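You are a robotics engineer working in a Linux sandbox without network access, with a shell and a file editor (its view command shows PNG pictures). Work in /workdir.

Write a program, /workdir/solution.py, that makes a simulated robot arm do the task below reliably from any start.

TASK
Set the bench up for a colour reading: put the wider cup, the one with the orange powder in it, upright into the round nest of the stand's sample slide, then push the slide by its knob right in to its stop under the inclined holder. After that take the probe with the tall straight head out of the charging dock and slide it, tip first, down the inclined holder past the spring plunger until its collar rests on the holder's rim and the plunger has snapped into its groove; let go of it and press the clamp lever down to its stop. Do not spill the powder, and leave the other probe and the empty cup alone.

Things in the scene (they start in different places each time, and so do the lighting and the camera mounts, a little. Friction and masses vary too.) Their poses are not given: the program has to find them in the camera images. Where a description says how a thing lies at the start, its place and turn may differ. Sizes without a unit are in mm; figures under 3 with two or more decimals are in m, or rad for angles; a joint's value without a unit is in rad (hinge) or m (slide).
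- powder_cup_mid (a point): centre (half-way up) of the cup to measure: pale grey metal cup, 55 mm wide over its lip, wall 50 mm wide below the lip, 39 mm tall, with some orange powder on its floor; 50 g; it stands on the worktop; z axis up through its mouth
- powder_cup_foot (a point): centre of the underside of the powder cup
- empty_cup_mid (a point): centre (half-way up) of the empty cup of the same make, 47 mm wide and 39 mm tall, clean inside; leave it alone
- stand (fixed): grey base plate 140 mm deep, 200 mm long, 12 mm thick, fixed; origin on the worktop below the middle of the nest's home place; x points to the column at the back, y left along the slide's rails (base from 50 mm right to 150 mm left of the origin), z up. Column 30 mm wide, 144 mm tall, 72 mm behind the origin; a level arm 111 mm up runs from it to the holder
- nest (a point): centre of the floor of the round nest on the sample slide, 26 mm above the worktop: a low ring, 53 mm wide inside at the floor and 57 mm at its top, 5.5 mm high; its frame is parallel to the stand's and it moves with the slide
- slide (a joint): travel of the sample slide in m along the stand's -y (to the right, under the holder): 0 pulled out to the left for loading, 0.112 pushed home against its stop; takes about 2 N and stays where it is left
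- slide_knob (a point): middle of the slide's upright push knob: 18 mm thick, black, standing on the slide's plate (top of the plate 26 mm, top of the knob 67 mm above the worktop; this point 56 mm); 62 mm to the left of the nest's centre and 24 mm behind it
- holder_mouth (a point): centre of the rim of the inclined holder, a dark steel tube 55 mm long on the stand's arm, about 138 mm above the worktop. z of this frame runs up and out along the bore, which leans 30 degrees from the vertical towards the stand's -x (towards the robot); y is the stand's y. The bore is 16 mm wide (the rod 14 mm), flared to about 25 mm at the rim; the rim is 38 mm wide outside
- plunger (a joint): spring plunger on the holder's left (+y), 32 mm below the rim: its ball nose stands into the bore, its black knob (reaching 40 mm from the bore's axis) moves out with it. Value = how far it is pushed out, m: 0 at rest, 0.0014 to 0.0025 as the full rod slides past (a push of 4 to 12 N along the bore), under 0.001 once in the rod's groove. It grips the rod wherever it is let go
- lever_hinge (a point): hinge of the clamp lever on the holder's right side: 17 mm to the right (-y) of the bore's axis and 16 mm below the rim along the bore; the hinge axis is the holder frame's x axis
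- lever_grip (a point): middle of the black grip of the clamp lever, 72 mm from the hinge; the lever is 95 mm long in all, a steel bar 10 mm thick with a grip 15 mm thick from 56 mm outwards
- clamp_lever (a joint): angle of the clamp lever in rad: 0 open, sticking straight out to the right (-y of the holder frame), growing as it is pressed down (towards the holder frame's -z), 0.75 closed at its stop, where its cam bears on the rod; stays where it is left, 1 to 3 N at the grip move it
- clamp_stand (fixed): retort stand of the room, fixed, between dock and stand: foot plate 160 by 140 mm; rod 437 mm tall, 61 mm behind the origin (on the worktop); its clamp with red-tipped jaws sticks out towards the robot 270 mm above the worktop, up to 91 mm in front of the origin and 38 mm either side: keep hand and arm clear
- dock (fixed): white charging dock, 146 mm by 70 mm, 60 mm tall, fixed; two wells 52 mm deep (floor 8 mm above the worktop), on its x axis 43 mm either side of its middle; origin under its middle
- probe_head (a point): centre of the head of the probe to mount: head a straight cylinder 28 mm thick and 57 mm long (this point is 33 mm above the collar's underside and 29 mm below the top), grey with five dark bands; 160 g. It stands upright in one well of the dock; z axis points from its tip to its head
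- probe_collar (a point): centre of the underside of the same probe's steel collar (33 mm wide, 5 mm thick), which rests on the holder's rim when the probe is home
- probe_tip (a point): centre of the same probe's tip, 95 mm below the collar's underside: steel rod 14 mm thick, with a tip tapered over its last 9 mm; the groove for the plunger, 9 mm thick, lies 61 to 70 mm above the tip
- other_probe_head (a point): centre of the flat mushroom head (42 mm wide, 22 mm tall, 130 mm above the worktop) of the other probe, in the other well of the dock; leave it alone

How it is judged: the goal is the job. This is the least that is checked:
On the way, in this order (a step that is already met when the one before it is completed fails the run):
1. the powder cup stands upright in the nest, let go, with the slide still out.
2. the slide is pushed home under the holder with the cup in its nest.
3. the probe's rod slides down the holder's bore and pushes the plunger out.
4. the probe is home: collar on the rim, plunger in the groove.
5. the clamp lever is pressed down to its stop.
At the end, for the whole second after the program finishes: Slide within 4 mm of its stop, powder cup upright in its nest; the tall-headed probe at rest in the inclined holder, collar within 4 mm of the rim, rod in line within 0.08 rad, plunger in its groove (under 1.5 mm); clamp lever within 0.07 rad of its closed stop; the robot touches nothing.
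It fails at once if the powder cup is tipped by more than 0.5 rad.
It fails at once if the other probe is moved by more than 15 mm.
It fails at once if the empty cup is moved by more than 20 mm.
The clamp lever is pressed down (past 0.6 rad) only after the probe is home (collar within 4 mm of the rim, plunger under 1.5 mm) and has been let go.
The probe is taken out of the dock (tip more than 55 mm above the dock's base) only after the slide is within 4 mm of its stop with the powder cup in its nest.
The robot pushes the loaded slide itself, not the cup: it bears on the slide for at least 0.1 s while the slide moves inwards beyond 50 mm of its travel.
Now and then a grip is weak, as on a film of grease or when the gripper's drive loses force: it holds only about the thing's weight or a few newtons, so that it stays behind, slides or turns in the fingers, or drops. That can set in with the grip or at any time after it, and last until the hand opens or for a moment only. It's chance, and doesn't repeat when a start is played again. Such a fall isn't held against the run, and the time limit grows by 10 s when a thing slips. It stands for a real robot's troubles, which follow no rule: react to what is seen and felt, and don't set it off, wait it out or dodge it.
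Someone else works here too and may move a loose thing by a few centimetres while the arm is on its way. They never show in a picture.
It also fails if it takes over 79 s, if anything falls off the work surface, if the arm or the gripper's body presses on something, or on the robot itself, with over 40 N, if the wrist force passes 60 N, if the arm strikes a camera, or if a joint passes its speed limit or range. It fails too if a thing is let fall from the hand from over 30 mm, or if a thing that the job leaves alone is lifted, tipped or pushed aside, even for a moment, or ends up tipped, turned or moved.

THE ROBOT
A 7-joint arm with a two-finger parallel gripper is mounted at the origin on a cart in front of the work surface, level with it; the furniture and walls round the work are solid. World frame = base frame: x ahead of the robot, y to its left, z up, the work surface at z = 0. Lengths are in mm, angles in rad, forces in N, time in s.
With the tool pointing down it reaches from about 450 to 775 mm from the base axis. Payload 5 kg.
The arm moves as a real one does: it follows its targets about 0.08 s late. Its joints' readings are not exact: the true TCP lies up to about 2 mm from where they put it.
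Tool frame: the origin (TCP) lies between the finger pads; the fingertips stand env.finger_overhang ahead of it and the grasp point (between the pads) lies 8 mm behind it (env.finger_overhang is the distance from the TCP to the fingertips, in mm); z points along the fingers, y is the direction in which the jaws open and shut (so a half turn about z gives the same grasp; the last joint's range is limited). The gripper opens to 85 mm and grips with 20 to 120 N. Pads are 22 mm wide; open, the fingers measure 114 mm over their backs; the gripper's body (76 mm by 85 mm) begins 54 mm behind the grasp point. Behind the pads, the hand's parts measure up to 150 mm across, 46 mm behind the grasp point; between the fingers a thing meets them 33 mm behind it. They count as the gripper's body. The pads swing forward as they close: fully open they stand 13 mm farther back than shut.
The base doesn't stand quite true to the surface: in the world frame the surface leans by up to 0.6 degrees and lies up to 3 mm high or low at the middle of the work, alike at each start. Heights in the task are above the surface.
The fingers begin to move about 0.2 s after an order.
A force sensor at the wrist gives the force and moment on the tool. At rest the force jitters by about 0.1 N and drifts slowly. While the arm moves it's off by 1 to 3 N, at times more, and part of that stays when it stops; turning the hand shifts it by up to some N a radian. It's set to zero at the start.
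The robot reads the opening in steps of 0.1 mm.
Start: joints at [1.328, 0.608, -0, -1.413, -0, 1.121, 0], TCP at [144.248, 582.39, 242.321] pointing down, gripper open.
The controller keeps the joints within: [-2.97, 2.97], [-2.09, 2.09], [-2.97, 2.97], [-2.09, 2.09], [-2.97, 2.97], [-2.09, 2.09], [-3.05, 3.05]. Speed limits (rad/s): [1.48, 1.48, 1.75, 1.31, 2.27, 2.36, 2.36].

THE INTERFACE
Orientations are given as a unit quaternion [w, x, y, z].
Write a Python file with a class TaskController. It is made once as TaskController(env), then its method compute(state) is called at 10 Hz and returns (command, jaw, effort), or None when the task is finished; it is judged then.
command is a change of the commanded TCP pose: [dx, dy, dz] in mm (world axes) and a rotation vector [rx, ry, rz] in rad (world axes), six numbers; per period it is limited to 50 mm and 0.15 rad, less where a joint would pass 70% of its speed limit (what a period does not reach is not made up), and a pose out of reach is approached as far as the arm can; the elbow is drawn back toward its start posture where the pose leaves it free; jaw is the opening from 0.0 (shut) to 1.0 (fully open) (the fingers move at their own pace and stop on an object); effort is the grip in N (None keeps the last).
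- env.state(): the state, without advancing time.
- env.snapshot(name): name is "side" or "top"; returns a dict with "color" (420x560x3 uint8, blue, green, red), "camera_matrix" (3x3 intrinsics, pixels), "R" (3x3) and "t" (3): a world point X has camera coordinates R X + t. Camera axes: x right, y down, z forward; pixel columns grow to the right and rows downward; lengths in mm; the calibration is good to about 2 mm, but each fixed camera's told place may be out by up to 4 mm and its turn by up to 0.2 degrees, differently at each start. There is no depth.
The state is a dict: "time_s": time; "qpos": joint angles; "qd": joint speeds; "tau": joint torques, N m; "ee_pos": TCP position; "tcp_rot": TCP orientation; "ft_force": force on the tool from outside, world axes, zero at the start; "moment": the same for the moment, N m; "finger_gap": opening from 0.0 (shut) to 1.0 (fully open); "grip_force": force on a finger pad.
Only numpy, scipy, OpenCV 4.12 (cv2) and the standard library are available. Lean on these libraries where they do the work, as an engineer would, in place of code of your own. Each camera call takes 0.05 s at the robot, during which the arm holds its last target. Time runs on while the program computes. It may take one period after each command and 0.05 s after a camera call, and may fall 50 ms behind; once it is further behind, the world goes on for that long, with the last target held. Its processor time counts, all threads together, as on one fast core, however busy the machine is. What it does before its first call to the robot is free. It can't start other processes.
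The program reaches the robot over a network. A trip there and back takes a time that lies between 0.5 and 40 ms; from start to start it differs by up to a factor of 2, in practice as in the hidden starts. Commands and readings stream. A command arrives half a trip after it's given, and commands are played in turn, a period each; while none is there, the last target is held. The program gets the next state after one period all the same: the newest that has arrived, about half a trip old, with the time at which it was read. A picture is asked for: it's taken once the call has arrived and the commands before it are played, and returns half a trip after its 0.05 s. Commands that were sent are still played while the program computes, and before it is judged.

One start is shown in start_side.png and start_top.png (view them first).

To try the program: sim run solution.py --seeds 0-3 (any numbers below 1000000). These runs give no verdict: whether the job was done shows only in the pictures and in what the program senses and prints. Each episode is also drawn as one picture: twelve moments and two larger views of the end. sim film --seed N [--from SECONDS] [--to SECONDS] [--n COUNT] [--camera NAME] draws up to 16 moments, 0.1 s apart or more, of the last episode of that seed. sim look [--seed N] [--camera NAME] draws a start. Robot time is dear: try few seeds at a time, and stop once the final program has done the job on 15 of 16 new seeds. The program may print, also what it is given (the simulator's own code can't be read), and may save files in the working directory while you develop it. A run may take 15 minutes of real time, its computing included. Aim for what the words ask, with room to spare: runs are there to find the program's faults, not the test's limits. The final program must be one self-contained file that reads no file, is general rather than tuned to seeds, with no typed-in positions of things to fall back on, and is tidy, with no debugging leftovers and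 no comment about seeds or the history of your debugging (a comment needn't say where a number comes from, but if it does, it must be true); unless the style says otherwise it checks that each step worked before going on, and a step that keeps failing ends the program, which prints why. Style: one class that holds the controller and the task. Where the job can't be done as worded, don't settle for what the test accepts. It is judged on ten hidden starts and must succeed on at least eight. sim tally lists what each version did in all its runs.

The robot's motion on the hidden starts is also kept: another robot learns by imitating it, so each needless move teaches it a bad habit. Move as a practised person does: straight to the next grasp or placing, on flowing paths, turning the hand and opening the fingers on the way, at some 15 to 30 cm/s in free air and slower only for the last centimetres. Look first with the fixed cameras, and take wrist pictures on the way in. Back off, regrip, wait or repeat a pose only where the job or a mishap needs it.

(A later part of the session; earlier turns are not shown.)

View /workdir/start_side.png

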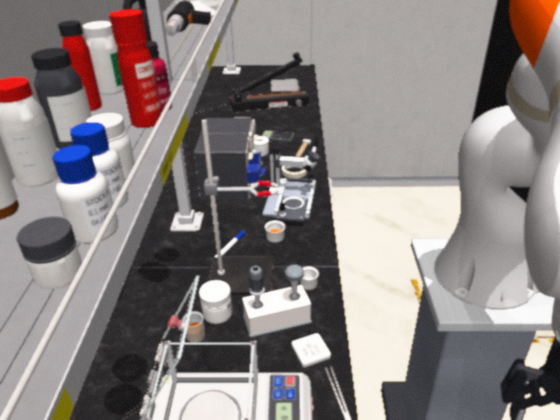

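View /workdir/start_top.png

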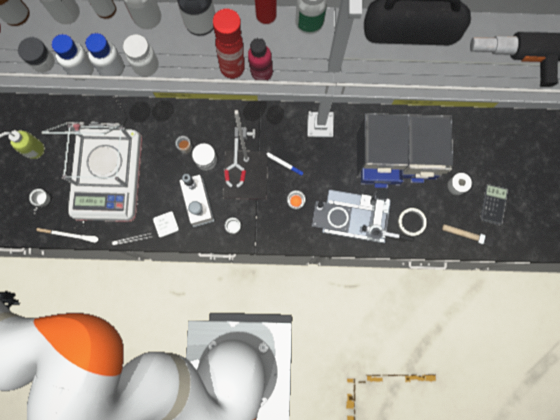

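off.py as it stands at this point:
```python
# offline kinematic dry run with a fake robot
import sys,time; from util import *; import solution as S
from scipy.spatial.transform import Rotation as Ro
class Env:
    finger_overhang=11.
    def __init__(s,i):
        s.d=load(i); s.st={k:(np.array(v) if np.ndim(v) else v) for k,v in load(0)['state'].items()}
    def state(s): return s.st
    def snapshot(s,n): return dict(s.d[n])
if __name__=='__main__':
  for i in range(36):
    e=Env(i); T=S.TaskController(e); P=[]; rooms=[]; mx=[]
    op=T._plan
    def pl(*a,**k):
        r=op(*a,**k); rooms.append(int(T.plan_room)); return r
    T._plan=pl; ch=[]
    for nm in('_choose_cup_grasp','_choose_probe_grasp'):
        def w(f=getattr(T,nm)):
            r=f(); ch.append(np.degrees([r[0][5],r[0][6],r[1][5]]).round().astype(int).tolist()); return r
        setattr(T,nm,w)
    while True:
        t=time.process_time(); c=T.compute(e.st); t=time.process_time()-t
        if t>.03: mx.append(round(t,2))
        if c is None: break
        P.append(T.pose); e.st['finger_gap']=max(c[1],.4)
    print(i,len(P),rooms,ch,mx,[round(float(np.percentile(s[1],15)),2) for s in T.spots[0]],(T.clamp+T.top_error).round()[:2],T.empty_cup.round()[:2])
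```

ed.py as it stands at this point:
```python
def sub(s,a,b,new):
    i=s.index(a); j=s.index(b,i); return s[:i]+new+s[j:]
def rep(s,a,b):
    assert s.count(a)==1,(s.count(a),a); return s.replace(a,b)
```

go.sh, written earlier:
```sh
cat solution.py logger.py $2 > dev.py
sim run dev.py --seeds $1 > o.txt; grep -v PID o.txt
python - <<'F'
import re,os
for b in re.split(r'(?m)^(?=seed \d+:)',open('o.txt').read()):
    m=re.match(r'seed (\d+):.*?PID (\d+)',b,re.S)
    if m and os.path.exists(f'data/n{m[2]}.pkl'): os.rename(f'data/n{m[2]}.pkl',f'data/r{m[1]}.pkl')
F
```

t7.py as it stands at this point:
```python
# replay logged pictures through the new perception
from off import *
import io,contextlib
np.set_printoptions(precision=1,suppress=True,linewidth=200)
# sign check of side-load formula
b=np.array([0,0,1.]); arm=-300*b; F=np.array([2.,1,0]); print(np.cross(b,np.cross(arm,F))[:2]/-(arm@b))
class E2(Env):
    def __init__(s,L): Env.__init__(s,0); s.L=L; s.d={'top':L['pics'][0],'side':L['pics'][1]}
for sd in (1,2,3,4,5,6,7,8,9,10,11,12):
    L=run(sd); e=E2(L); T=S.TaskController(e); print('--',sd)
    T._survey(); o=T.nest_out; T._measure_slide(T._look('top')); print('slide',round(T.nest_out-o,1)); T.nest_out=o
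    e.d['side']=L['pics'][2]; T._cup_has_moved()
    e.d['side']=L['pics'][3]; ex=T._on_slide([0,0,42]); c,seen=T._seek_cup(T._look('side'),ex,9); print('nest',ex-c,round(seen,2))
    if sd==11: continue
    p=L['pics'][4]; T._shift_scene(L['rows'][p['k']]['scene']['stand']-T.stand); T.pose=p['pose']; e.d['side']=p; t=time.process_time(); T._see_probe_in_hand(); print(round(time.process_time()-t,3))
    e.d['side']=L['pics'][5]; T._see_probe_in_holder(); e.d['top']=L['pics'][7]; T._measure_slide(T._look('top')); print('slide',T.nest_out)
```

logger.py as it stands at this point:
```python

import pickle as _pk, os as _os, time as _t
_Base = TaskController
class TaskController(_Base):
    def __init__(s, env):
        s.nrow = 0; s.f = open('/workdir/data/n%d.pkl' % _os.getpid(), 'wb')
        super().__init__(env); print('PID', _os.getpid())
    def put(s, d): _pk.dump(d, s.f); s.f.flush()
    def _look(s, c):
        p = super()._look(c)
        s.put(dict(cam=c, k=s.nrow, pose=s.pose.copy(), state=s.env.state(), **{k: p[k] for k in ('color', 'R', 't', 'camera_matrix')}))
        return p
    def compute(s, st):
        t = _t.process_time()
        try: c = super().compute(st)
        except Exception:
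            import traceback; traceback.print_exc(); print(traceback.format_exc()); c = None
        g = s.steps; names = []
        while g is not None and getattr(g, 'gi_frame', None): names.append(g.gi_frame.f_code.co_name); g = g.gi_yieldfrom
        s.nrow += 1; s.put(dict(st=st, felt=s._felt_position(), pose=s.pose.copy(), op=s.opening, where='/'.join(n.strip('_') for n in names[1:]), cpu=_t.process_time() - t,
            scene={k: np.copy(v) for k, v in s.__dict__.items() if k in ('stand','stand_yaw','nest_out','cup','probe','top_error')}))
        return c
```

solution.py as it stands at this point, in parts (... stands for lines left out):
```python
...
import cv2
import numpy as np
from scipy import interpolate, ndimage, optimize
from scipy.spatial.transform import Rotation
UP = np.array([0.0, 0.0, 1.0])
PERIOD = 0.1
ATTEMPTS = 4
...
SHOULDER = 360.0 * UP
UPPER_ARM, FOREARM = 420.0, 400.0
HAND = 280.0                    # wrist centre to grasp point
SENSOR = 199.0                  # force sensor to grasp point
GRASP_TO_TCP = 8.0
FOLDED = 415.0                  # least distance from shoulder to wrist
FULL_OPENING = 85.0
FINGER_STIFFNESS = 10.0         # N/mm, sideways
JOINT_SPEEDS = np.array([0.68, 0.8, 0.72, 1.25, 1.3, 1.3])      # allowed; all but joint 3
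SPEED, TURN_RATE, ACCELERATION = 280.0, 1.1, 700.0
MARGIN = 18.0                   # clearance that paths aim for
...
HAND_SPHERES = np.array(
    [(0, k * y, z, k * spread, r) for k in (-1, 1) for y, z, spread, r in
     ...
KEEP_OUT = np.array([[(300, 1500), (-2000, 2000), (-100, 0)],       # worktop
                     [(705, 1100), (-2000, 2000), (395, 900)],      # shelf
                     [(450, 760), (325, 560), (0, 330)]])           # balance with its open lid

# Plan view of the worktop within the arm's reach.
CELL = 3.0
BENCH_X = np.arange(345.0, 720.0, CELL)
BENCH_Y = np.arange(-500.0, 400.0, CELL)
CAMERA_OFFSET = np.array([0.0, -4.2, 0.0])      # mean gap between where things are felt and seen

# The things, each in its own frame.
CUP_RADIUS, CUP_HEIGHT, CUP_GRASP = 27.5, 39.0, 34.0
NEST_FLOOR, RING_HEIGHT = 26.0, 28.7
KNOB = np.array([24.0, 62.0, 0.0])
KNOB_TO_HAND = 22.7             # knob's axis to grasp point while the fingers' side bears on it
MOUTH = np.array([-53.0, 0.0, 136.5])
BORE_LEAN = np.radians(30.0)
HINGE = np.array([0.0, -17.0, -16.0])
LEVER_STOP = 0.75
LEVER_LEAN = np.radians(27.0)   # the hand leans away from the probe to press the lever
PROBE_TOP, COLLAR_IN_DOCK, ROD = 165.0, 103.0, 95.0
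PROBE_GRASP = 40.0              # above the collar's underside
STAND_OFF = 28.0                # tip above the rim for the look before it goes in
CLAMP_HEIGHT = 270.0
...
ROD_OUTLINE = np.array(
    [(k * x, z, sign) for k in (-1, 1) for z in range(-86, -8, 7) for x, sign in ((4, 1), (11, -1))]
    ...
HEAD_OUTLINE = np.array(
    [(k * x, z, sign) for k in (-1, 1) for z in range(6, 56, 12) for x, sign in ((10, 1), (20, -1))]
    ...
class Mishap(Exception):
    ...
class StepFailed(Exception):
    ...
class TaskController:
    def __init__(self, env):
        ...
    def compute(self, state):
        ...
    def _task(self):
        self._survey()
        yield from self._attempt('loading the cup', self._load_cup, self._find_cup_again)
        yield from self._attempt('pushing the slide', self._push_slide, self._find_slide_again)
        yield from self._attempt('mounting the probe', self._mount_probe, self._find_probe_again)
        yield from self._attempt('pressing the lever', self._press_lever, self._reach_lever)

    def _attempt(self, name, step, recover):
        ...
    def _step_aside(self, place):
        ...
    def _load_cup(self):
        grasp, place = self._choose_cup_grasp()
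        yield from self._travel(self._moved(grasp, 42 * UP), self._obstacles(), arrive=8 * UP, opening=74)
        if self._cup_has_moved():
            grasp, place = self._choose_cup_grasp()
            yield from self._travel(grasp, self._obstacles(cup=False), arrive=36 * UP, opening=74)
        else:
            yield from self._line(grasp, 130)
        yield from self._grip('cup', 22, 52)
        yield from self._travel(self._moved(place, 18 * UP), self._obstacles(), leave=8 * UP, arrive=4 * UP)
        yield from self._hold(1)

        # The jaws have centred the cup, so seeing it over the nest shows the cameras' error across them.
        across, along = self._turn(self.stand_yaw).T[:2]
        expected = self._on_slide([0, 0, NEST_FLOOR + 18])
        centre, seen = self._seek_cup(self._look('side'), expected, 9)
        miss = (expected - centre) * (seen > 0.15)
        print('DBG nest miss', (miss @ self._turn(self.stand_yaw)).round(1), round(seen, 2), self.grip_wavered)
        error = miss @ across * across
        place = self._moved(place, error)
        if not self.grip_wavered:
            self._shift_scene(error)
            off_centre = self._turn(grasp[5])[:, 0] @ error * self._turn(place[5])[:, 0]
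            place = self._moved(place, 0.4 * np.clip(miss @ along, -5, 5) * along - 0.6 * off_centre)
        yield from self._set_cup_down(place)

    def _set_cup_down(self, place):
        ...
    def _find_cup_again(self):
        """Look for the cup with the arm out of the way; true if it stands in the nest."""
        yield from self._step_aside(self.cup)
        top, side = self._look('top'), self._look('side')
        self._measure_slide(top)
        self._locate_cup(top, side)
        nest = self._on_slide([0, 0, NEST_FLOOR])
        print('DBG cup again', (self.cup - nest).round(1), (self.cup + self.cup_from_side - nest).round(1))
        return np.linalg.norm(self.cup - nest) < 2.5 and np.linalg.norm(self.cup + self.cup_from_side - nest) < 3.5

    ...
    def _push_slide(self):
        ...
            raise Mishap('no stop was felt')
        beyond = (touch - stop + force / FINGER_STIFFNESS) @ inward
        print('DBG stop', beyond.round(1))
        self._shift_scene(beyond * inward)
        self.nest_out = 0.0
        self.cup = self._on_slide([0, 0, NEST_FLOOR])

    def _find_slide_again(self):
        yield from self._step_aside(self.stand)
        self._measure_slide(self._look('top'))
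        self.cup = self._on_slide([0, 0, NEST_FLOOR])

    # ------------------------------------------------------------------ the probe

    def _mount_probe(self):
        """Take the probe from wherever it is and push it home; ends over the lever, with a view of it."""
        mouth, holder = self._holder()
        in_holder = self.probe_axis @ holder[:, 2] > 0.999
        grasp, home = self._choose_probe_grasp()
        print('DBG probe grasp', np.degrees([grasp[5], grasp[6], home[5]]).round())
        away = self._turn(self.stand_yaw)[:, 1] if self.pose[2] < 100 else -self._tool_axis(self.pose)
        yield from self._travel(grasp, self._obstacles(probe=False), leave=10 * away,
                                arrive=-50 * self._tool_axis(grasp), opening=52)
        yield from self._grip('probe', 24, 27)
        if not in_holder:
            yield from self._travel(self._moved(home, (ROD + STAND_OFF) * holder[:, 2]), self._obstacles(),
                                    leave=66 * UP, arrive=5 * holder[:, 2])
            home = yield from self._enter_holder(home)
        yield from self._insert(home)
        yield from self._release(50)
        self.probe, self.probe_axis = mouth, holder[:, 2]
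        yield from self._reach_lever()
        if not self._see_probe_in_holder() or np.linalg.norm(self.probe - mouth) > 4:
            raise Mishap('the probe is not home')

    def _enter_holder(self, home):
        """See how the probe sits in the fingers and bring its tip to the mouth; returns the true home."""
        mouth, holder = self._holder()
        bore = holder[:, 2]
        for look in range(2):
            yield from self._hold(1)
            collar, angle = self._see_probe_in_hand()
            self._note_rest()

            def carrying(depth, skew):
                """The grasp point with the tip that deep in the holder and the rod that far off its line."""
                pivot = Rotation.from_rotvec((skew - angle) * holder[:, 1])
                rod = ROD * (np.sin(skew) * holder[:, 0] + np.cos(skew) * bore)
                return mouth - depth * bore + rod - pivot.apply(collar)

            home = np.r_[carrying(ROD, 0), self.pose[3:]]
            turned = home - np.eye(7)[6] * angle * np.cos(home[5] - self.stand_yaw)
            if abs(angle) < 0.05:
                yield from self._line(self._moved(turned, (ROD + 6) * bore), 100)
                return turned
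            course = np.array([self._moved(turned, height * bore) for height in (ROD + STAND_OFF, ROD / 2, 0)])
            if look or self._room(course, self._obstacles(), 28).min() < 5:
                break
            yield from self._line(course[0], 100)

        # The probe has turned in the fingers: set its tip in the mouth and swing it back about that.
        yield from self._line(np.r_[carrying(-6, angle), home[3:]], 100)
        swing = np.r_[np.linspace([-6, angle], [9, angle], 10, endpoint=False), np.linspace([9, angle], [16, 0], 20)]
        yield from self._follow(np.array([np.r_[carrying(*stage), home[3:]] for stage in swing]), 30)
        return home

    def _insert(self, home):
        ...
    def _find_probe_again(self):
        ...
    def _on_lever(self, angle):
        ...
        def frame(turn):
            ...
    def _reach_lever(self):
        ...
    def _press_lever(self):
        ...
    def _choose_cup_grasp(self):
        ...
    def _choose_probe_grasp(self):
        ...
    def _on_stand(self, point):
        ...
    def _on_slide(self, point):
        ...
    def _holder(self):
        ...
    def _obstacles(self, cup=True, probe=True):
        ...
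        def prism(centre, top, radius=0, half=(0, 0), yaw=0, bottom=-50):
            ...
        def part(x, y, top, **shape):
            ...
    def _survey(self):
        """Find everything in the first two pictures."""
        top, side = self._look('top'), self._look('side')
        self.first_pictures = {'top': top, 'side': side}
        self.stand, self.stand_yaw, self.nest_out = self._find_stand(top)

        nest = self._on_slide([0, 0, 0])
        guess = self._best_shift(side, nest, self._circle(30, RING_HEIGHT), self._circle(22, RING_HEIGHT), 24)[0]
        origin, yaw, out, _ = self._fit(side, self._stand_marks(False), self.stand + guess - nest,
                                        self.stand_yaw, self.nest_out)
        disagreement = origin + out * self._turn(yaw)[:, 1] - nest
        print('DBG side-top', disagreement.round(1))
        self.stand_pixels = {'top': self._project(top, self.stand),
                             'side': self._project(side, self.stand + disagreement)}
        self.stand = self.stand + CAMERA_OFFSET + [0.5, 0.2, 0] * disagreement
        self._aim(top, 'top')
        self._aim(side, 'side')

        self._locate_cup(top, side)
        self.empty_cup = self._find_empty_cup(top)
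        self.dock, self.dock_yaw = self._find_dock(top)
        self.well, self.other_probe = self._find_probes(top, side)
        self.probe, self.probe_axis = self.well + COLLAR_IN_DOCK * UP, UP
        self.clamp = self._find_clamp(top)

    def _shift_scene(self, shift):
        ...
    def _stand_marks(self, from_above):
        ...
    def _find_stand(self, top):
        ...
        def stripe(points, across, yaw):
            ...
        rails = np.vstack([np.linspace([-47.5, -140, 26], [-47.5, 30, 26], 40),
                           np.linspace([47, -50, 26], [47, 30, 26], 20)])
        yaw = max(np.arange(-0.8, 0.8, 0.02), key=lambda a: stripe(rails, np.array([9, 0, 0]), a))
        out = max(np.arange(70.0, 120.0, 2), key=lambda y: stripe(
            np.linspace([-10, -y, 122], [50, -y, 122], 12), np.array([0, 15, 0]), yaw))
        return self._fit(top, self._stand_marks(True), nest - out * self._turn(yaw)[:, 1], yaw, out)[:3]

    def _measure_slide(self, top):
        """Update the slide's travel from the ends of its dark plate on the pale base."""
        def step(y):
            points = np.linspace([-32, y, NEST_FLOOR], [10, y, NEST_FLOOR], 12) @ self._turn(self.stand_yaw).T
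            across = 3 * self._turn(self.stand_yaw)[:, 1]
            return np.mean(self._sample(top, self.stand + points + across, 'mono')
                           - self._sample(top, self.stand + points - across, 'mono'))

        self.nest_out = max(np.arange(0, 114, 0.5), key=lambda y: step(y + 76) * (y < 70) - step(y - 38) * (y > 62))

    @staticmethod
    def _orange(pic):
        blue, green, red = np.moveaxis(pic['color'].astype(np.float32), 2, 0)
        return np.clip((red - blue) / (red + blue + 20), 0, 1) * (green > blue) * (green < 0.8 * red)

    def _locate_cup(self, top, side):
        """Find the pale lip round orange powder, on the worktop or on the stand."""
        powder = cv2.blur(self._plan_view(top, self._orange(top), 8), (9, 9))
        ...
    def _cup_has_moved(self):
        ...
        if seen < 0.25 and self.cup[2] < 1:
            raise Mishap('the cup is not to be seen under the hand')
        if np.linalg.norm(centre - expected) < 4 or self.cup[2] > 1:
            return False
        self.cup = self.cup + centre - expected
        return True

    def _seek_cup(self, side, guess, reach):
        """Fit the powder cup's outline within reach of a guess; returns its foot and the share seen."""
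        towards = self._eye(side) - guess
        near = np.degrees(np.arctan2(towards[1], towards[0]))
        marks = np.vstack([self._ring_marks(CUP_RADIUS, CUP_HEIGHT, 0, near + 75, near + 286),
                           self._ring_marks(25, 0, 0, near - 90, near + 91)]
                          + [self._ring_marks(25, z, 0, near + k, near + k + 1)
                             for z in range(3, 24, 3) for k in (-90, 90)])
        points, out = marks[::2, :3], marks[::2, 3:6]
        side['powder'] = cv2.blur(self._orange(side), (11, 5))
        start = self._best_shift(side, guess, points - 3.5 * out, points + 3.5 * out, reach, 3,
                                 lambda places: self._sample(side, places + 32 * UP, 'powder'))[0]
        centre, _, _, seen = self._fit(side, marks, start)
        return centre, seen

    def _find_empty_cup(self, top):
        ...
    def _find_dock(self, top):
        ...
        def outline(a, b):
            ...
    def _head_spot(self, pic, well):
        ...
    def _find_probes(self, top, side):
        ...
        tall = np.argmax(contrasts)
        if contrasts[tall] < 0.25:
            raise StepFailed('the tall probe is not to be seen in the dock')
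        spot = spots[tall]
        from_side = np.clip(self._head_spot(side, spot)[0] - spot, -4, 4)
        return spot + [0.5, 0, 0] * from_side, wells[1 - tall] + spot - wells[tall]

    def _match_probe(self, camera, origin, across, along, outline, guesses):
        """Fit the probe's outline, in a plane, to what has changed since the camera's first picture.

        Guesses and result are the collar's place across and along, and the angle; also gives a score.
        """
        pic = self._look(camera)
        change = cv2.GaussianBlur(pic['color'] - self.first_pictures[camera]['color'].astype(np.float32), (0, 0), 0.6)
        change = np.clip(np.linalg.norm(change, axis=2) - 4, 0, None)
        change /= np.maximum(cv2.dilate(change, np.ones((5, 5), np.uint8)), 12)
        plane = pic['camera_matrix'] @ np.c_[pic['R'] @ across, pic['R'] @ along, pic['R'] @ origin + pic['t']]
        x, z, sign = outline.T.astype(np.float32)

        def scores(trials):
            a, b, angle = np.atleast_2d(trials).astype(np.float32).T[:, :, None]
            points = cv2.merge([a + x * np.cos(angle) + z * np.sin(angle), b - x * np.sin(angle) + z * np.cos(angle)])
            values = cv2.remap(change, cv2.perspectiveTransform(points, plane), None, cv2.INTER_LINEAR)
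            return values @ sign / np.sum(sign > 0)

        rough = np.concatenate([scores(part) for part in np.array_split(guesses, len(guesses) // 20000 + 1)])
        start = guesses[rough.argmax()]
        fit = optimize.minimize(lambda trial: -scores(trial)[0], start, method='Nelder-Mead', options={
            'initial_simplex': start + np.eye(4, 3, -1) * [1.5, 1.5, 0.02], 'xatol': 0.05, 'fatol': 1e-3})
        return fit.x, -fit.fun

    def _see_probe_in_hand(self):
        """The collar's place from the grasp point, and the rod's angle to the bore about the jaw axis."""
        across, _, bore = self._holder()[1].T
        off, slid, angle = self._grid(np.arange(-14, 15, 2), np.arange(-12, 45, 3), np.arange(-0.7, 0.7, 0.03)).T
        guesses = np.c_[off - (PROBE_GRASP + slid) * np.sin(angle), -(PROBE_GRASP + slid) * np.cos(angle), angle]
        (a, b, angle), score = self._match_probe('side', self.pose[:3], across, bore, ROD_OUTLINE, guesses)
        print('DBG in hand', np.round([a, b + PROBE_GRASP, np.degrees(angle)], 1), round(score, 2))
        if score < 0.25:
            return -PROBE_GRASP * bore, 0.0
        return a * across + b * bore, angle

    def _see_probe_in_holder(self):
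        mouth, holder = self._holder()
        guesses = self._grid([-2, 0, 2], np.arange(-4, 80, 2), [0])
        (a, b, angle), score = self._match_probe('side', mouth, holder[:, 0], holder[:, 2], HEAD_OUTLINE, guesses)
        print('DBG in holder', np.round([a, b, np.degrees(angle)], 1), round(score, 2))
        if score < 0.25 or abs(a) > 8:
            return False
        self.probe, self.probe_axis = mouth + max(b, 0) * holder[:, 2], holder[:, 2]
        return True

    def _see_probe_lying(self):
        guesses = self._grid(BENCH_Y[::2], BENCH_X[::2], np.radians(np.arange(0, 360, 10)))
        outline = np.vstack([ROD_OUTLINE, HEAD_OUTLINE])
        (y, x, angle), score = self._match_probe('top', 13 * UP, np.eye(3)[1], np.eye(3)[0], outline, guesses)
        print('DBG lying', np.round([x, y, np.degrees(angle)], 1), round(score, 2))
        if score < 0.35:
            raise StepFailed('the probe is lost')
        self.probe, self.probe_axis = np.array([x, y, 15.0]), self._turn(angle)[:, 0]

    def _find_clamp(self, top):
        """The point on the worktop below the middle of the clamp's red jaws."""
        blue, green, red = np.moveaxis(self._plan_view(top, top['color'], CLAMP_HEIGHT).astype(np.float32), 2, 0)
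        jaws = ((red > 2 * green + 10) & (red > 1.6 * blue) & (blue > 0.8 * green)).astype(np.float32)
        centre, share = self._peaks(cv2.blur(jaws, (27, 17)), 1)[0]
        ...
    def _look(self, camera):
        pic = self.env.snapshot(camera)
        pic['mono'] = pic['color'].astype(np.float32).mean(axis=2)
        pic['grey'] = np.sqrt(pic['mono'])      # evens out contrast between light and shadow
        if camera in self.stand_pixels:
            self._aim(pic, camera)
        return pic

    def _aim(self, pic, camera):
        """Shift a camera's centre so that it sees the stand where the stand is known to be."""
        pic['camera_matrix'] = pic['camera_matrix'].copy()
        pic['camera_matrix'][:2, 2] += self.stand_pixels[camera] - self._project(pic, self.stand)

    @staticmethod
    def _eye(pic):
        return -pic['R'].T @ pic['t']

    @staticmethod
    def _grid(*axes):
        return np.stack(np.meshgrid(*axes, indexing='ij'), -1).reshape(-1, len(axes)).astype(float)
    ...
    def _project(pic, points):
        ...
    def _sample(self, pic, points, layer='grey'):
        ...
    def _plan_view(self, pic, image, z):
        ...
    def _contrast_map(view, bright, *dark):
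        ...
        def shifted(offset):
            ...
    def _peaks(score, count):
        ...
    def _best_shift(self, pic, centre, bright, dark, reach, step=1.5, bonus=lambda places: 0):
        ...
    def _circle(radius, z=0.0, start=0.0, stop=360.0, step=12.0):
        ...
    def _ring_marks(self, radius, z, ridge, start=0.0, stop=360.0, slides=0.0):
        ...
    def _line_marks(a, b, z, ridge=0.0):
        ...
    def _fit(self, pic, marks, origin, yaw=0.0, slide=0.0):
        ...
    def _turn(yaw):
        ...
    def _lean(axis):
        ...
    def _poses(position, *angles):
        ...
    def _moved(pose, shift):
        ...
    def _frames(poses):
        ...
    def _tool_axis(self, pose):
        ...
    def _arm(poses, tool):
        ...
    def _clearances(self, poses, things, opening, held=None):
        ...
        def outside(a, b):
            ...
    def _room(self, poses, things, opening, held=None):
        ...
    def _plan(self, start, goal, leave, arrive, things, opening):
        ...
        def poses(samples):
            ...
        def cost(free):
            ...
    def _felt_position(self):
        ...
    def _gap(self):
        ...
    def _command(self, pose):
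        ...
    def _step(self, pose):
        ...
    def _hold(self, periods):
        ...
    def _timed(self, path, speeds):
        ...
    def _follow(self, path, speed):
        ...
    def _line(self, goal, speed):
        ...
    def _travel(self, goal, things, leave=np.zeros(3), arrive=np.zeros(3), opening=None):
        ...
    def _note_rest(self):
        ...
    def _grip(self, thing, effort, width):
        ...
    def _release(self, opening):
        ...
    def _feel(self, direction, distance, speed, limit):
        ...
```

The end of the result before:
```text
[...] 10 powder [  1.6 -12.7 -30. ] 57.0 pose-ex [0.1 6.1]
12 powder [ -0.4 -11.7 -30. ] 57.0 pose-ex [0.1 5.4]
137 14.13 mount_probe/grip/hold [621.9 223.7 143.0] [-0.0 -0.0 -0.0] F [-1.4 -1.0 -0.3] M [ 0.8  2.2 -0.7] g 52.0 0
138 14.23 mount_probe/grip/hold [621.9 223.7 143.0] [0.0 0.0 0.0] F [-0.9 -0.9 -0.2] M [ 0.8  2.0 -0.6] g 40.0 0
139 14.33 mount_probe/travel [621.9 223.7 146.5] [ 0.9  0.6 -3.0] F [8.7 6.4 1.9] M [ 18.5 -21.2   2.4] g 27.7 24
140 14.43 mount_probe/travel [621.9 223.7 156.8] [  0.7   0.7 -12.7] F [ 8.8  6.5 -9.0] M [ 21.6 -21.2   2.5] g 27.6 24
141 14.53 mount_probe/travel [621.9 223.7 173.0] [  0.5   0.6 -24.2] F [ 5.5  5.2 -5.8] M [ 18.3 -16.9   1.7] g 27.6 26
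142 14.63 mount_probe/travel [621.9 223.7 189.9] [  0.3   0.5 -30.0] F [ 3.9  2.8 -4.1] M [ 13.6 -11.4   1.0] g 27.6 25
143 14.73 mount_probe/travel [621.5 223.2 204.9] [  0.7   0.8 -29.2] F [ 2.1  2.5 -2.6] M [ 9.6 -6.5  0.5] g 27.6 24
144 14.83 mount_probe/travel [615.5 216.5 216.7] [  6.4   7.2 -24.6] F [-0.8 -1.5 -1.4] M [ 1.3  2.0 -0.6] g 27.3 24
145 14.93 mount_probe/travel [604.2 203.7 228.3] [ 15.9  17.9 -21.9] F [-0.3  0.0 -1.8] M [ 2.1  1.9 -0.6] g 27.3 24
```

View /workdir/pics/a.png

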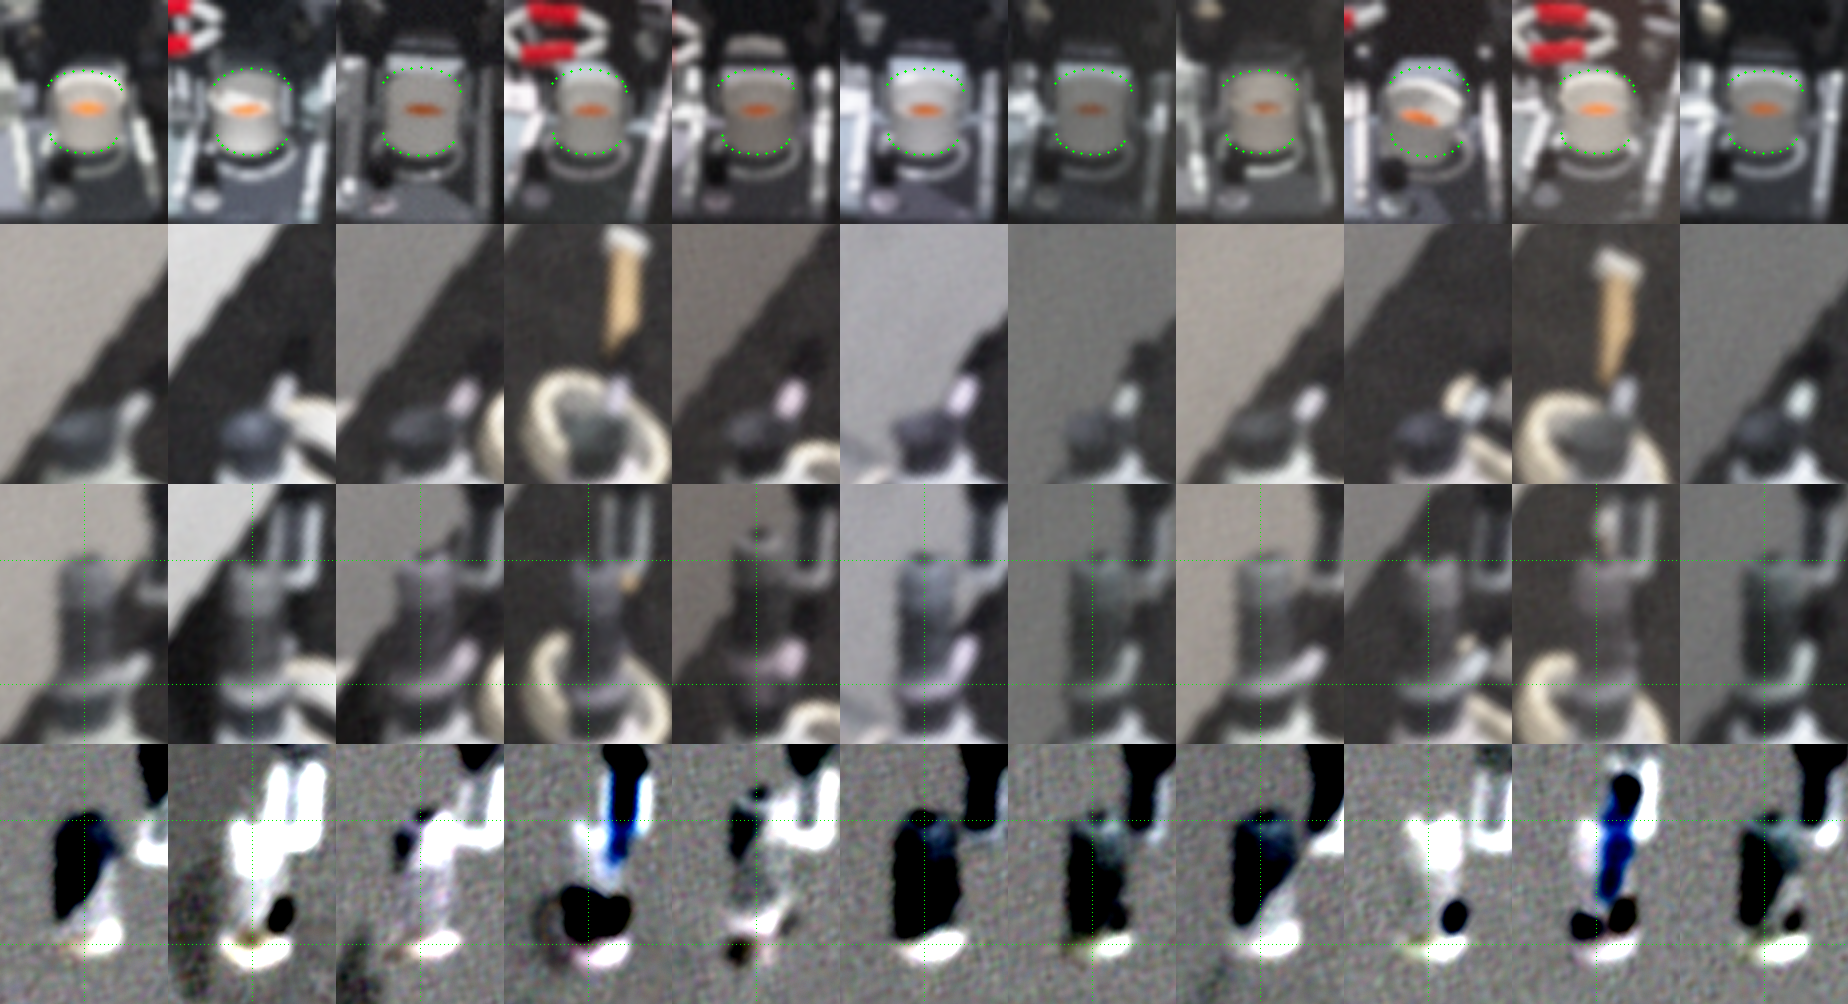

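```bash
cd /workdir; cat > t9.py <<'E'
from off import *
np.set_printoptions(precision=1,suppress=True,linewidth=200)
for sd in map(int,sys.argv[1:]):
    R=run(sd)['rows']; ks=[k for k,r in enumerate(R) if r['where'].startswith('mount_probe/grip') or '/mount_probe/grip' in r['where']]
    if not ks: continue
    k=ks[-1]; F=R[k+1]['st']['ft_force']-R[k-1]['st']['ft_force']; F2=R[k+2]['st']['ft_force']-R[k-1]['st']['ft_force']; y=R[k]['pose'][5]
    j=np.array([-np.sin(y),np.cos(y),0])
    print(sd,'yaw %4d'%np.degrees(y),'jaw',j[:2],'F.j %5.1f %5.1f'%(F@j,F2@j),'probe',R[k]['pose'][:2],'shift',(R[k]['scene']['stand']-R[0]['scene']['stand'])[:2],R[k]['scene'].get('top_error'))
E
python t9.py 0 1 2 3 4 5 6 7 8 9 10 12
```

```text
0 yaw   90 jaw [-1.  0.] F.j   0.3  -0.7 probe [608.8 190.5] shift [0. 0.] [ 2.2 -4.5  0. ]
1 yaw   14 jaw [-0.3  1. ] F.j   0.8   0.3 probe [470.7 139. ] shift [ 4.4 -5. ] [-6.1  6.   0. ]
2 yaw   29 jaw [-0.5  0.9] F.j   2.0   0.9 probe [629.5 248. ] shift [-0.1 -6.6] [-1.   1.9  0. ]
3 yaw   75 jaw [-1.   0.3] F.j   0.8   0.0 probe [572.6 154.4] shift [2.  3.1] [-2.2 -3.7  0. ]
4 yaw    0 jaw [-0.  1.] F.j   0.9   1.0 probe [511.8 165.1] shift [ 0.1 -3. ] [-3.7  1.   0. ]
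5 yaw  135 jaw [-0.7 -0.7] F.j -12.4 -12.5 probe [621.9 223.7] shift [  2.2 -11.3] [-3.6 10.2  0. ]
6 yaw  105 jaw [-1.  -0.3] F.j   2.1  -0.5 probe [617.3 165.2] shift [ 0.6 -3.4] [0.1 0.6 0. ]
7 yaw    0 jaw [-0.  1.] F.j   1.4   1.0 probe [497.3 170.9] shift [-0.7 -4.3] [1.6 3.4 0. ]
8 yaw  105 jaw [-1.  -0.3] F.j  -2.2  -2.1 probe [610.8 155.2] shift [ 1.  -0.1] [-1.4  2.   0. ]
9 yaw   14 jaw [-0.3  1. ] F.j   1.5   0.3 probe [530.2 163.6] shift [-4.  -7.8] [4.5 3.1 0. ]
10 yaw    0 jaw [-0.  1.] F.j   2.9   1.6 probe [506.  140.7] shift [-2.2 -7.2] [1.9 4.4 0. ]
12 yaw    0 jaw [-0.  1.] F.j   3.4   1.6 probe [500.6 159.1] shift [ 0.2 -6.2] [-1.2  5.7  0. ]
```

```bash
cd /workdir; python - <<'E'
from ed import *
s=open('solution.py').read()
s=rep(s,"[0.0, -4.2, 0.0]","[0.0, -1.7, 0.0]")
s=rep(s,"KNOB_TO_HAND = 22.7 ","KNOB_TO_HAND = 20.0 ")
s=rep(s,"MOUTH = np.array([-53.0, 0.0, 136.5])","MOUTH = np.array([-52.5, -2.5, 136.5])      # as the hand finds it")
s=sub(s,"    def _measure_slide","    @staticmethod\n    def _orange","")
s=rep(s,"        self._measure_slide(top)\n","")
s=sub(s,"    def _find_slide_again","    # ------------------------------------------------------------------ the probe",'''    def _rise(self):
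        yield from self._line(self._moved(self.pose, 30 * UP), 150)

''')
s=rep(s,"self._find_slide_again","self._rise")
s=sub(s,"        expected = self._on_slide([0, 0, NEST_FLOOR + 18])","        error = miss @","""        miss = self._see_powder_miss(self._on_slide([0, 0, NEST_FLOOR + 18]))
        self.grip_wavered |= abs(miss @ along) > 5
        print('DBG nest miss', (miss @ self._turn(self.stand_yaw)).round(1), self.grip_wavered)
""")
s=rep(s,"0.4 * np.clip(miss @ along, -5, 5) * along - 0.6 * off_centre","0.5 * (miss @ along * along - off_centre)")
s=rep(s,"    def _seek_cup(",'''    def _see_powder_miss(self, foot):
        """How far the held cup's powder is from where it would show with the cup's foot at that place."""
        side = self._look('side')
        side['powder'] = self._orange(side)
        offsets = self._grid(np.arange(-36, 37), np.arange(-36, 37), [0])
        weights = np.clip(self._sample(side, foot + 22 * UP + offsets, 'powder') / 0.06 - 1, 0, 1)
        print('DBG powder', weights.sum().round())
        return -weights @ offsets / weights.sum() if weights.sum() > 25 else np.zeros(3)

    def _seek_cup(''')
s=rep(s,"def _match_probe(self, camera, origin,","def _match_probe(self, pic, origin,")
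s=rep(s,"""        pic = self._look(camera)
        change = cv2.GaussianBlur(pic['color'] - self.first_pictures[camera]['color'].astype(np.float32), (0, 0), 0.6)
""","""        first = self.first_pictures[pic['camera']]['color'].astype(np.float32)
        change = cv2.GaussianBlur(pic['color'] - first, (0, 0), 0.6)
""")
s=sub(s,"        start = guesses[rough.argmax()]","    def _see_probe_lying",'''        start = guesses[rough.argmax()]
        steps = np.diag([1.5, 1.5, 0.02])[np.ptp(guesses, axis=0) > 0]      # what no guess varies stays fixed
        fit = optimize.minimize(lambda move: -scores(start + move @ steps)[0], np.zeros(len(steps)),
                                method='Nelder-Mead', options={'xatol': 0.05, 'fatol': 1e-3,
                                                               'initial_simplex': np.eye(len(steps) + 1, len(steps))})
        return start + fit.x @ steps, -fit.fun

    def _see_probe_in_hand(self):
        """The collar's place from the grasp point, and the rod's angle to the bore about the jaw axis."""
        across, _, bore = self._holder()[1].T
        side = self._look('side')
        for angles in (np.arange(-0.7, 0.7, 0.035), [0.0]):
            off, slid, angle = self._grid(np.arange(-14, 15, 2), np.arange(-12, 45, 3), angles).T
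            guesses = np.c_[off - (PROBE_GRASP + slid) * np.sin(angle), -(PROBE_GRASP + slid) * np.cos(angle), angle]
            (a, b, angle), score = self._match_probe(side, self.pose[:3], across, bore, ROD_OUTLINE, guesses)
            print('DBG in hand', np.round([a, b + PROBE_GRASP, np.degrees(angle)], 1), round(score, 2))
            if abs(angle) > 0.07:       # anything less is within the noise
                break
        if score < 0.25:
            return -PROBE_GRASP * bore, 0.0
        return a * across + b * bore, angle

    def _see_probe_in_holder(self):
        """True if the probe is in the holder; its steel collar, bright between head and rim, shows how far."""
        mouth, holder = self._holder()
        side = self._look('side')
        guesses = self._grid([-2, 0, 2], np.arange(-4, 80, 2), [0])
        (a, b, _), score = self._match_probe(side, mouth, holder[:, 0], holder[:, 2], HEAD_OUTLINE, guesses)
        print('DBG in holder', np.round([a, b], 1), round(score, 2))
        if score < 0.25 or abs(a) > 8:
            return False
        heights = np.arange(max(b - 12, -5), max(b, 0) + 12, 0.5)
        arcs = self._circle(16, 3, 50, 140) + heights[:, None, None] * UP
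        below, collar, above = (self._sample(side, mouth + (arcs + k * UP) @ holder.T).mean(axis=1) for k in (-8, 0, 8))
        height = heights[np.argmax(collar - np.maximum(below, above))]
        print('DBG collar', height, np.max(collar - np.maximum(below, above)).round(2))
        self.probe, self.probe_axis = mouth + max(height, 0) * holder[:, 2], holder[:, 2]
        return True

''')
s=rep(s,"self._match_probe('top', 13 * UP, np.eye(3)[1], np.eye(3)[0], outline, guesses)","self._match_probe(self._look('top'), 13 * UP, *np.eye(3)[[1, 0]], outline, guesses)")
s=rep(s,"""        pic = self.env.snapshot(camera)
""","""        pic = dict(self.env.snapshot(camera), camera=camera)
""")
s=rep(s,"self._aim(pic, camera)\n","self._aim(pic)\n"); s=rep(s,"def _aim(self, pic, camera)","def _aim(self, pic)")
s=rep(s,"self.stand_pixels[camera] -","self.stand_pixels[pic['camera']] -"); s=rep(s,"self._aim(top, 'top')","self._aim(top)"); s=rep(s,"self._aim(side, 'side')","self._aim(side)")
s=rep(s,"""            if abs(angle) < 0.05:
                yield from self._line(self._moved(turned, (ROD + 6) * bore), 100)
                return turned
""","""            if angle == 0:
                yield from self._line(self._moved(home, (ROD + 6) * bore), 100)
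                return home
""")
s=rep(s,"            if abs(angle) > 0.07: ","            if abs(angle) > 0.07 or len(angles) == 1: ") if 0 else s
open('solution.py','w').write(s)
s=open('t7.py').read()
s=s.replace("o=T.nest_out; T._measure_slide(T._look('top')); print('slide',round(T.nest_out-o,1)); T.nest_out=o","pass").replace("c,seen=T._seek_cup(T._look('side'),ex,9); print('nest',ex-c,round(seen,2))","print('nest',T._see_powder_miss(ex))").replace("; e.d['top']=L['pics'][7]; T._measure_slide(T._look('top')); print('slide',T.nest_out)","; e.d['side']=L['pics'][3]; T._see_probe_in_holder()").replace("-T.stand); T.pose","-T.stand+[0,2.7*(sd>4),0]); T.pose")
open('t7.py','w').write(s)
s=open('logger.py').read()
s=s.replace("""        p = super()._look(c)
        s.put(""","""        q = s.env.snapshot; raw = []
        class E: snapshot = staticmethod(lambda n: (raw.append(q(n)), raw[0])[1])
        env, s.env = s.env, E; out = super()._look(c); s.env = env; p = raw[0]
        s.put(""").replace("        return p\n","        return out\n")
open('logger.py','w').write(s)
E
OMP_NUM_THREADS=1 python t7.py | tr '\n' ' ' | sed 's/--/\n/g; s/DBG //g; s/side-top[^p]*p score//g'
```

```text
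[2. 1.] 
 1  1.62 relook [-0.7 -0.1  0. ] 0.62 powder 456.0 nest [3.2 1.6 0. ] in hand [-4.7 -4.  -3.8] 0.5 in hand [-3.  12.1  0. ] 0.49 0.08 in holder [0.1 1.6] 0.6 collar 3.0 1.32 in holder [ 1.8 -5. ] 0.31 collar 11.5 -0.17 
 2  1.59 relook [16.6 -9.1  0. ] 0.74 powder 256.0 nest [-3.3 -0.4  0. ] in hand [ 6.  -2.2 -0.9] 0.6 in hand [ 6.9 -1.9  0. ] 0.6 0.052 in holder [ 4.6 -7. ] 0.42 collar 0.5 2.79 in holder [-6.  46.4] 0.13 
 3  1.57 relook [-13.1  24.1   0. ] 0.46 powder 346.0 nest [ 2.4 -0.1  0. ] in hand [ 1.2 -0.8 -0.6] 0.53 in hand [ 1.5 -1.   0. ] 0.53 0.051 in holder [0.2 4.3] 0.38 collar 2.5 2.13 in holder [ 4.6 39.4] 0.05 
 4  1.57 relook [-0.8  0.7  0. ] 0.7 powder 340.0 nest [ 3.  -1.2  0. ] in hand [-2. -2. -2.] 0.63 in hand [-0.2 -1.4  0. ] 0.61 0.05 in holder [ 4.6 -5.6] 0.46 collar -2.5 1.83 in holder [ 6.6 -2.9] 0.11 
 5  1.6 relook [-0.2  0.7  0. ] 0.82 powder 418.0 nest [ 1.3 -1.5  0. ] in hand [ 9.7 -0.8 -0.1] 0.57 in hand [ 9.7 -0.7  0. ] 0.57 0.045 in holder [ 3.3 17.2] 0.5 collar 11.180867671966553 1.72 in holder [-2.7 -5.5] 0.06 
 6  1.45 relook [-0.   0.7  0. ] 0.84 powder 309.0 nest [ 1.1 -0.2  0. ] in hand [ 1.8 -0.7  2.1] 0.52 in hand [-0.1 -1.3  0. ] 0.51 0.049 in holder [0.3 2.6] 0.63 collar 2.0 2.27 in holder [ 2.4 41.4] 0.03 
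 7  1.59 relook [-0.1  1.2  0. ] 0.79 powder 180.0 nest [-0.9 -0.3  0. ] in hand [ 1.9 -3.9  0.8] 0.54 in hand [ 1.3 -4.9  0. ] 0.54 0.051 in holder [2.9 5. ] 0.55 collar 1.0 1.54 in holder [ 2.7 77. ] 0.04 
 8  1.59 relook [ 9.1 13.6  0. ] 0.8 powder 198.0 nest [4.2 1.4 0. ] in hand [ 0.2 -1.6  0.4] 0.45 in hand [-0.2 -1.7  0. ] 0.45 0.047 in holder [1.3 3.3] 0.53 collar 3.0 1.56 in holder [-2.5 29.7] 0.11 
 9  1.62 relook [-18.7 -10.5   0. ] 0.59 powder 412.0 nest [ -6.3 -10.5   0. ] in hand [ 1.6 -2.  -1.9] 0.57 in hand [ 3.2 -0.9  0. ] 0.55 0.05 in holder [-1.3  0.7] 0.46 collar 1.0 2.2 in holder [ 2.9 59.2] 0.06 
 10  1.45 relook [0.1 0.1 0. ] 0.83 powder 394.0 nest [ 1. -0.  0.] in hand [ 0.9 -2.5 -0.1] 0.54 in hand [ 1.1 -2.6  0. ] 0.54 0.051 in holder [ 0.2 -1.8] 0.54 collar 2.0 1.2 in holder [ 2. 76.] 0.11 
 11  1.63 relook [-0.   0.1  0. ] 0.84 powder 134.0 nest [0.5 2.7 0. ] 
 12  1.59 relook [0.  0.7 0. ] 0.82 powder 374.0 nest [-0.2  0.9  0. ] in hand [-0.4 -3.5 -1.6] 0.46 in hand [ 1.  -1.8  0. ] 0.45 0.049 in holder [4.3 4.1] 0.5 collar 1.5 2.31 in holder [-2.5 42.9] 0.04
```

```bash
cd /workdir; python - <<'E'
from ed import *
s=open('solution.py').read()
s=rep(s,"np.arange(-12, 45, 3)","np.arange(-3, 45, 3)")
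s=rep(s,"""        if score < 0.25:
            return -PROBE_GRASP * bore, 0.0
        return a""","""        if score < 0.25:
            return -PROBE_GRASP * bore, 0.0
        if angle == 0 and b > -PROBE_GRASP - 6 and self.probe_axis[2] > 0.99:
            b = -PROBE_GRASP            # it has not slid, and the dock gave its height better than a picture can
        else:
            b = min(b, -PROBE_GRASP) - 2
        return a""")
s=rep(s,"self._circle(16, 3, 50, 140)","self._circle(16, 4.4, 50, 140)")
s=rep(s,"""        height = heights[np.argmax(collar - np.maximum(below, above))]
        print('DBG collar', height, np.max(collar - np.maximum(below, above)).round(2))
        self.probe, self.probe_axis = mouth + max(height, 0) * holder[:, 2], holder[:, 2]
""","""        ridge = collar - np.maximum(below, above)
        print('DBG collar', heights[ridge.argmax()], ridge.max().round(2))
        if ridge.max() < 0.3:
            return False
        self.probe, self.probe_axis = mouth + max(heights[ridge.argmax()], 0) * holder[:, 2], holder[:, 2]
""")
s=rep(s,"np.linalg.norm(self.probe - mouth) > 4:","np.linalg.norm(self.probe - mouth) > 4.5:")
s=rep(s,"""            home = yield from self._enter_holder(home)
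""","""            home = yield from self._enter_holder(home)
        else:
            home = self._moved(home, 3 * holder[:, 2])
""")
s=rep(s,"        if not in_holder:\n","        if not in_holder:\n")
open('solution.py','w').write(s)
E
bash go.sh 13-20 | grep -v drawn | sed 's/DBG //' | tr -d '\n' | sed 's/seed /\n\nseed /g; s/  */ /g; s/peaks ([^)]*)//g'
```

```text


seed 13: ran (25.07 s, 0.29 s of it while the program computed) : {'wrist_N': 54.32, 'joint_speed': 0.63}; upsets: ['powder_cup was moved 32 mm at 2.0 s'] printed: side-top [-5.5 -1.8 0. ] cup score 1.46 relook [-17.2 -26.4 0. ] 0.81 powder 297.0 nest miss [1.4 1.5 0. ] False touch [ 0.1 -0.1 0.6] stop -1.5 probe grasp [ 0. 10. -5.] in hand [0.5 2.3 0.3] 0.59 in hand [0.1 2.4 0. ] 0.59 home [3. 0.6 4.2] 52 0 True in holder [0.6 2.2] 0.59 collar 0.5 1.53 lever -0.6

seed 14: ran (26.91 s, 0.15 s of it while the program computed) : {'wrist_N': 26.87, 'joint_speed': 0.54} printed: side-top [ 7. -1.5 0. ] cup score 1.59 relook [-0. 0.4 0. ] 0.87 powder 285.0 nest miss [0.7 1. 0. ] False touch [ 0.1 -0.1 -0.2] stop 2.6 probe grasp [15. 0. 3.] in hand [ 5.1 -1.5 2.4] 0.62 in hand [ 3.1 -1.6 0. ] 0.6 home [1. 0.8 0.9] 19 0 False in holder [0.8 1.6] 0.6 collar 0.5 1.36 lever -0.8

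seed 15: ran (26.67 s, 0.17 s of it while the program computed) : {'wrist_N': 37.62, 'joint_speed': 0.58} printed: side-top [-2.3 0.6 0. ] cup score 1.49 relook [0. 0.2 0. ] 0.84 powder 343.0 nest miss [ 3.6 -2.5 0. ] False touch [ 0. -0. 0.6] stop 1.0 probe grasp [ 0. 10. -8.] in hand [ 0.5 -3.1 4.7] 0.64 home [ 3.1 0.5 -2. ] 35 0 False in holder [1.6 0.6] 0.49 collar -1.0 2.86 lever -0.6

seed 16: ran (26.33 s, 0.24 s of it while the program computed) : {'wrist_N': 27.34, 'joint_speed': 0.55}; upsets: ['powder_cup was moved 20 mm at 2.3 s'] printed: side-top [3.7 0.8 0. ] cup score 1.61 relook [20.1 -3.7 0. ] 0.5 powder 508.0 nest miss [0.4 3.6 0. ] False touch [ 0. -0.1 -0.2] stop -4.8 probe grasp [ 0. 0. -4.] in hand [-1. -2.6 1.8] 0.51 in hand [-2.5 -1.7 0. ] 0.5 home [0.9 0.2 2. ] 24 0 False in holder [-0. 3.4] 0.56 collar 0.0 2.47 lever -0.6

seed 17: ran (26.68 s, 0.19 s of it while the program computed) : {'wrist_N': 26.76, 'joint_speed': 0.54} printed: side-top [ 2.4 -9.6 0. ] cup score 1.48 relook [0.1 0.6 0. ] 0.79 powder 325.0 nest miss [2.6 0.2 0. ] False touch [-0. -0. 0.4] stop -1.6 probe grasp [ 0. 0. -4.] in hand [-0.2 0.4 -1.9] 0.61 in hand [1.4 1.8 0. ] 0.6 home [ 2.8 0.1 -0.1] 24 1 False in holder [ 4.6 -3.2] 0.57 collar 0.5 1.28 lever 0.1

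seed 18: ran (27.13 s, 0.35 s of it while the program computed) : {'wrist_N': 26.78, 'joint_speed': 0.55}; upsets: ['powder_cup was moved 35 mm at 2.0 s'] printed: side-top [-0.2 -0.7 0. ] cup score 1.58 relook [30.5 17.2 0. ] 0.76 powder 319.0 nest miss [ 1.5 -1.6 0. ] False touch [-0. 0. 0.4] stop 3.2 probe grasp [ 0. 10. -8.] in hand [ 1.9 -3.9 0.2] 0.53 in hand [ 1.5 -3.8 0. ] 0.53 home [ 1.7 -0.9 -0.1] 18 0 False in holder [3.5 2.1] 0.47 collar -0.5 2.23 lever -0.5

seed 19: ran (31.38 s, 0.26 s of it while the program computed) : {'wrist_N': 30.35, 'joint_speed': 0.6} printed: side-top [ 3.3 -3.1 0. ] cup score 1.5 relook [0. 1.9 0. ] 0.74 powder 212.0 nest miss [-3.2 -2.8 0. ] True touch [0.1 0. 3.7] While loading the cup: the cup was not felt to reach the nest's floor cup score 0.57 cup again [1.3 0.9 0. ] [1.3 0.9 0. ] stop 3.6 probe grasp [ 0. 20. -8.] in hand [-0.1 -9.3 -2.1] 0.56 in hand [ 1.8 -10. 0. ] 0.54 home [ 2.1 -0.1 -5. ] 26 1 False in holder [2.2 1.4] 0.48 collar -1.5 2.34 lever -1.6

seed 20: ran (27.12 s, 0.26 s of it while the program computed) : {'wrist_N': 29.85, 'joint_speed': 0.65}; upsets: ['powder_cup was moved 26 mm at 2.1 s'] printed: side-top [ 6.5 -0.5 0. ] cup score 1.57 relook [-21.4 16.2 0. ] 0.72 powder 520.0 nest miss [-0.5 1.2 0. ] False touch [ 0. -0.1 -0.2] stop -8.0 probe grasp [75. 10. -1.] in hand [-3. -2.5 -1.1] 0.61 in hand [-1.9 -2.5 0. ] 0.6 home [1. 0.7 0.2] 26 1 False in holder [0.3 0.5] 0.6 collar -1.0 1.76 lever -0.78 run
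```

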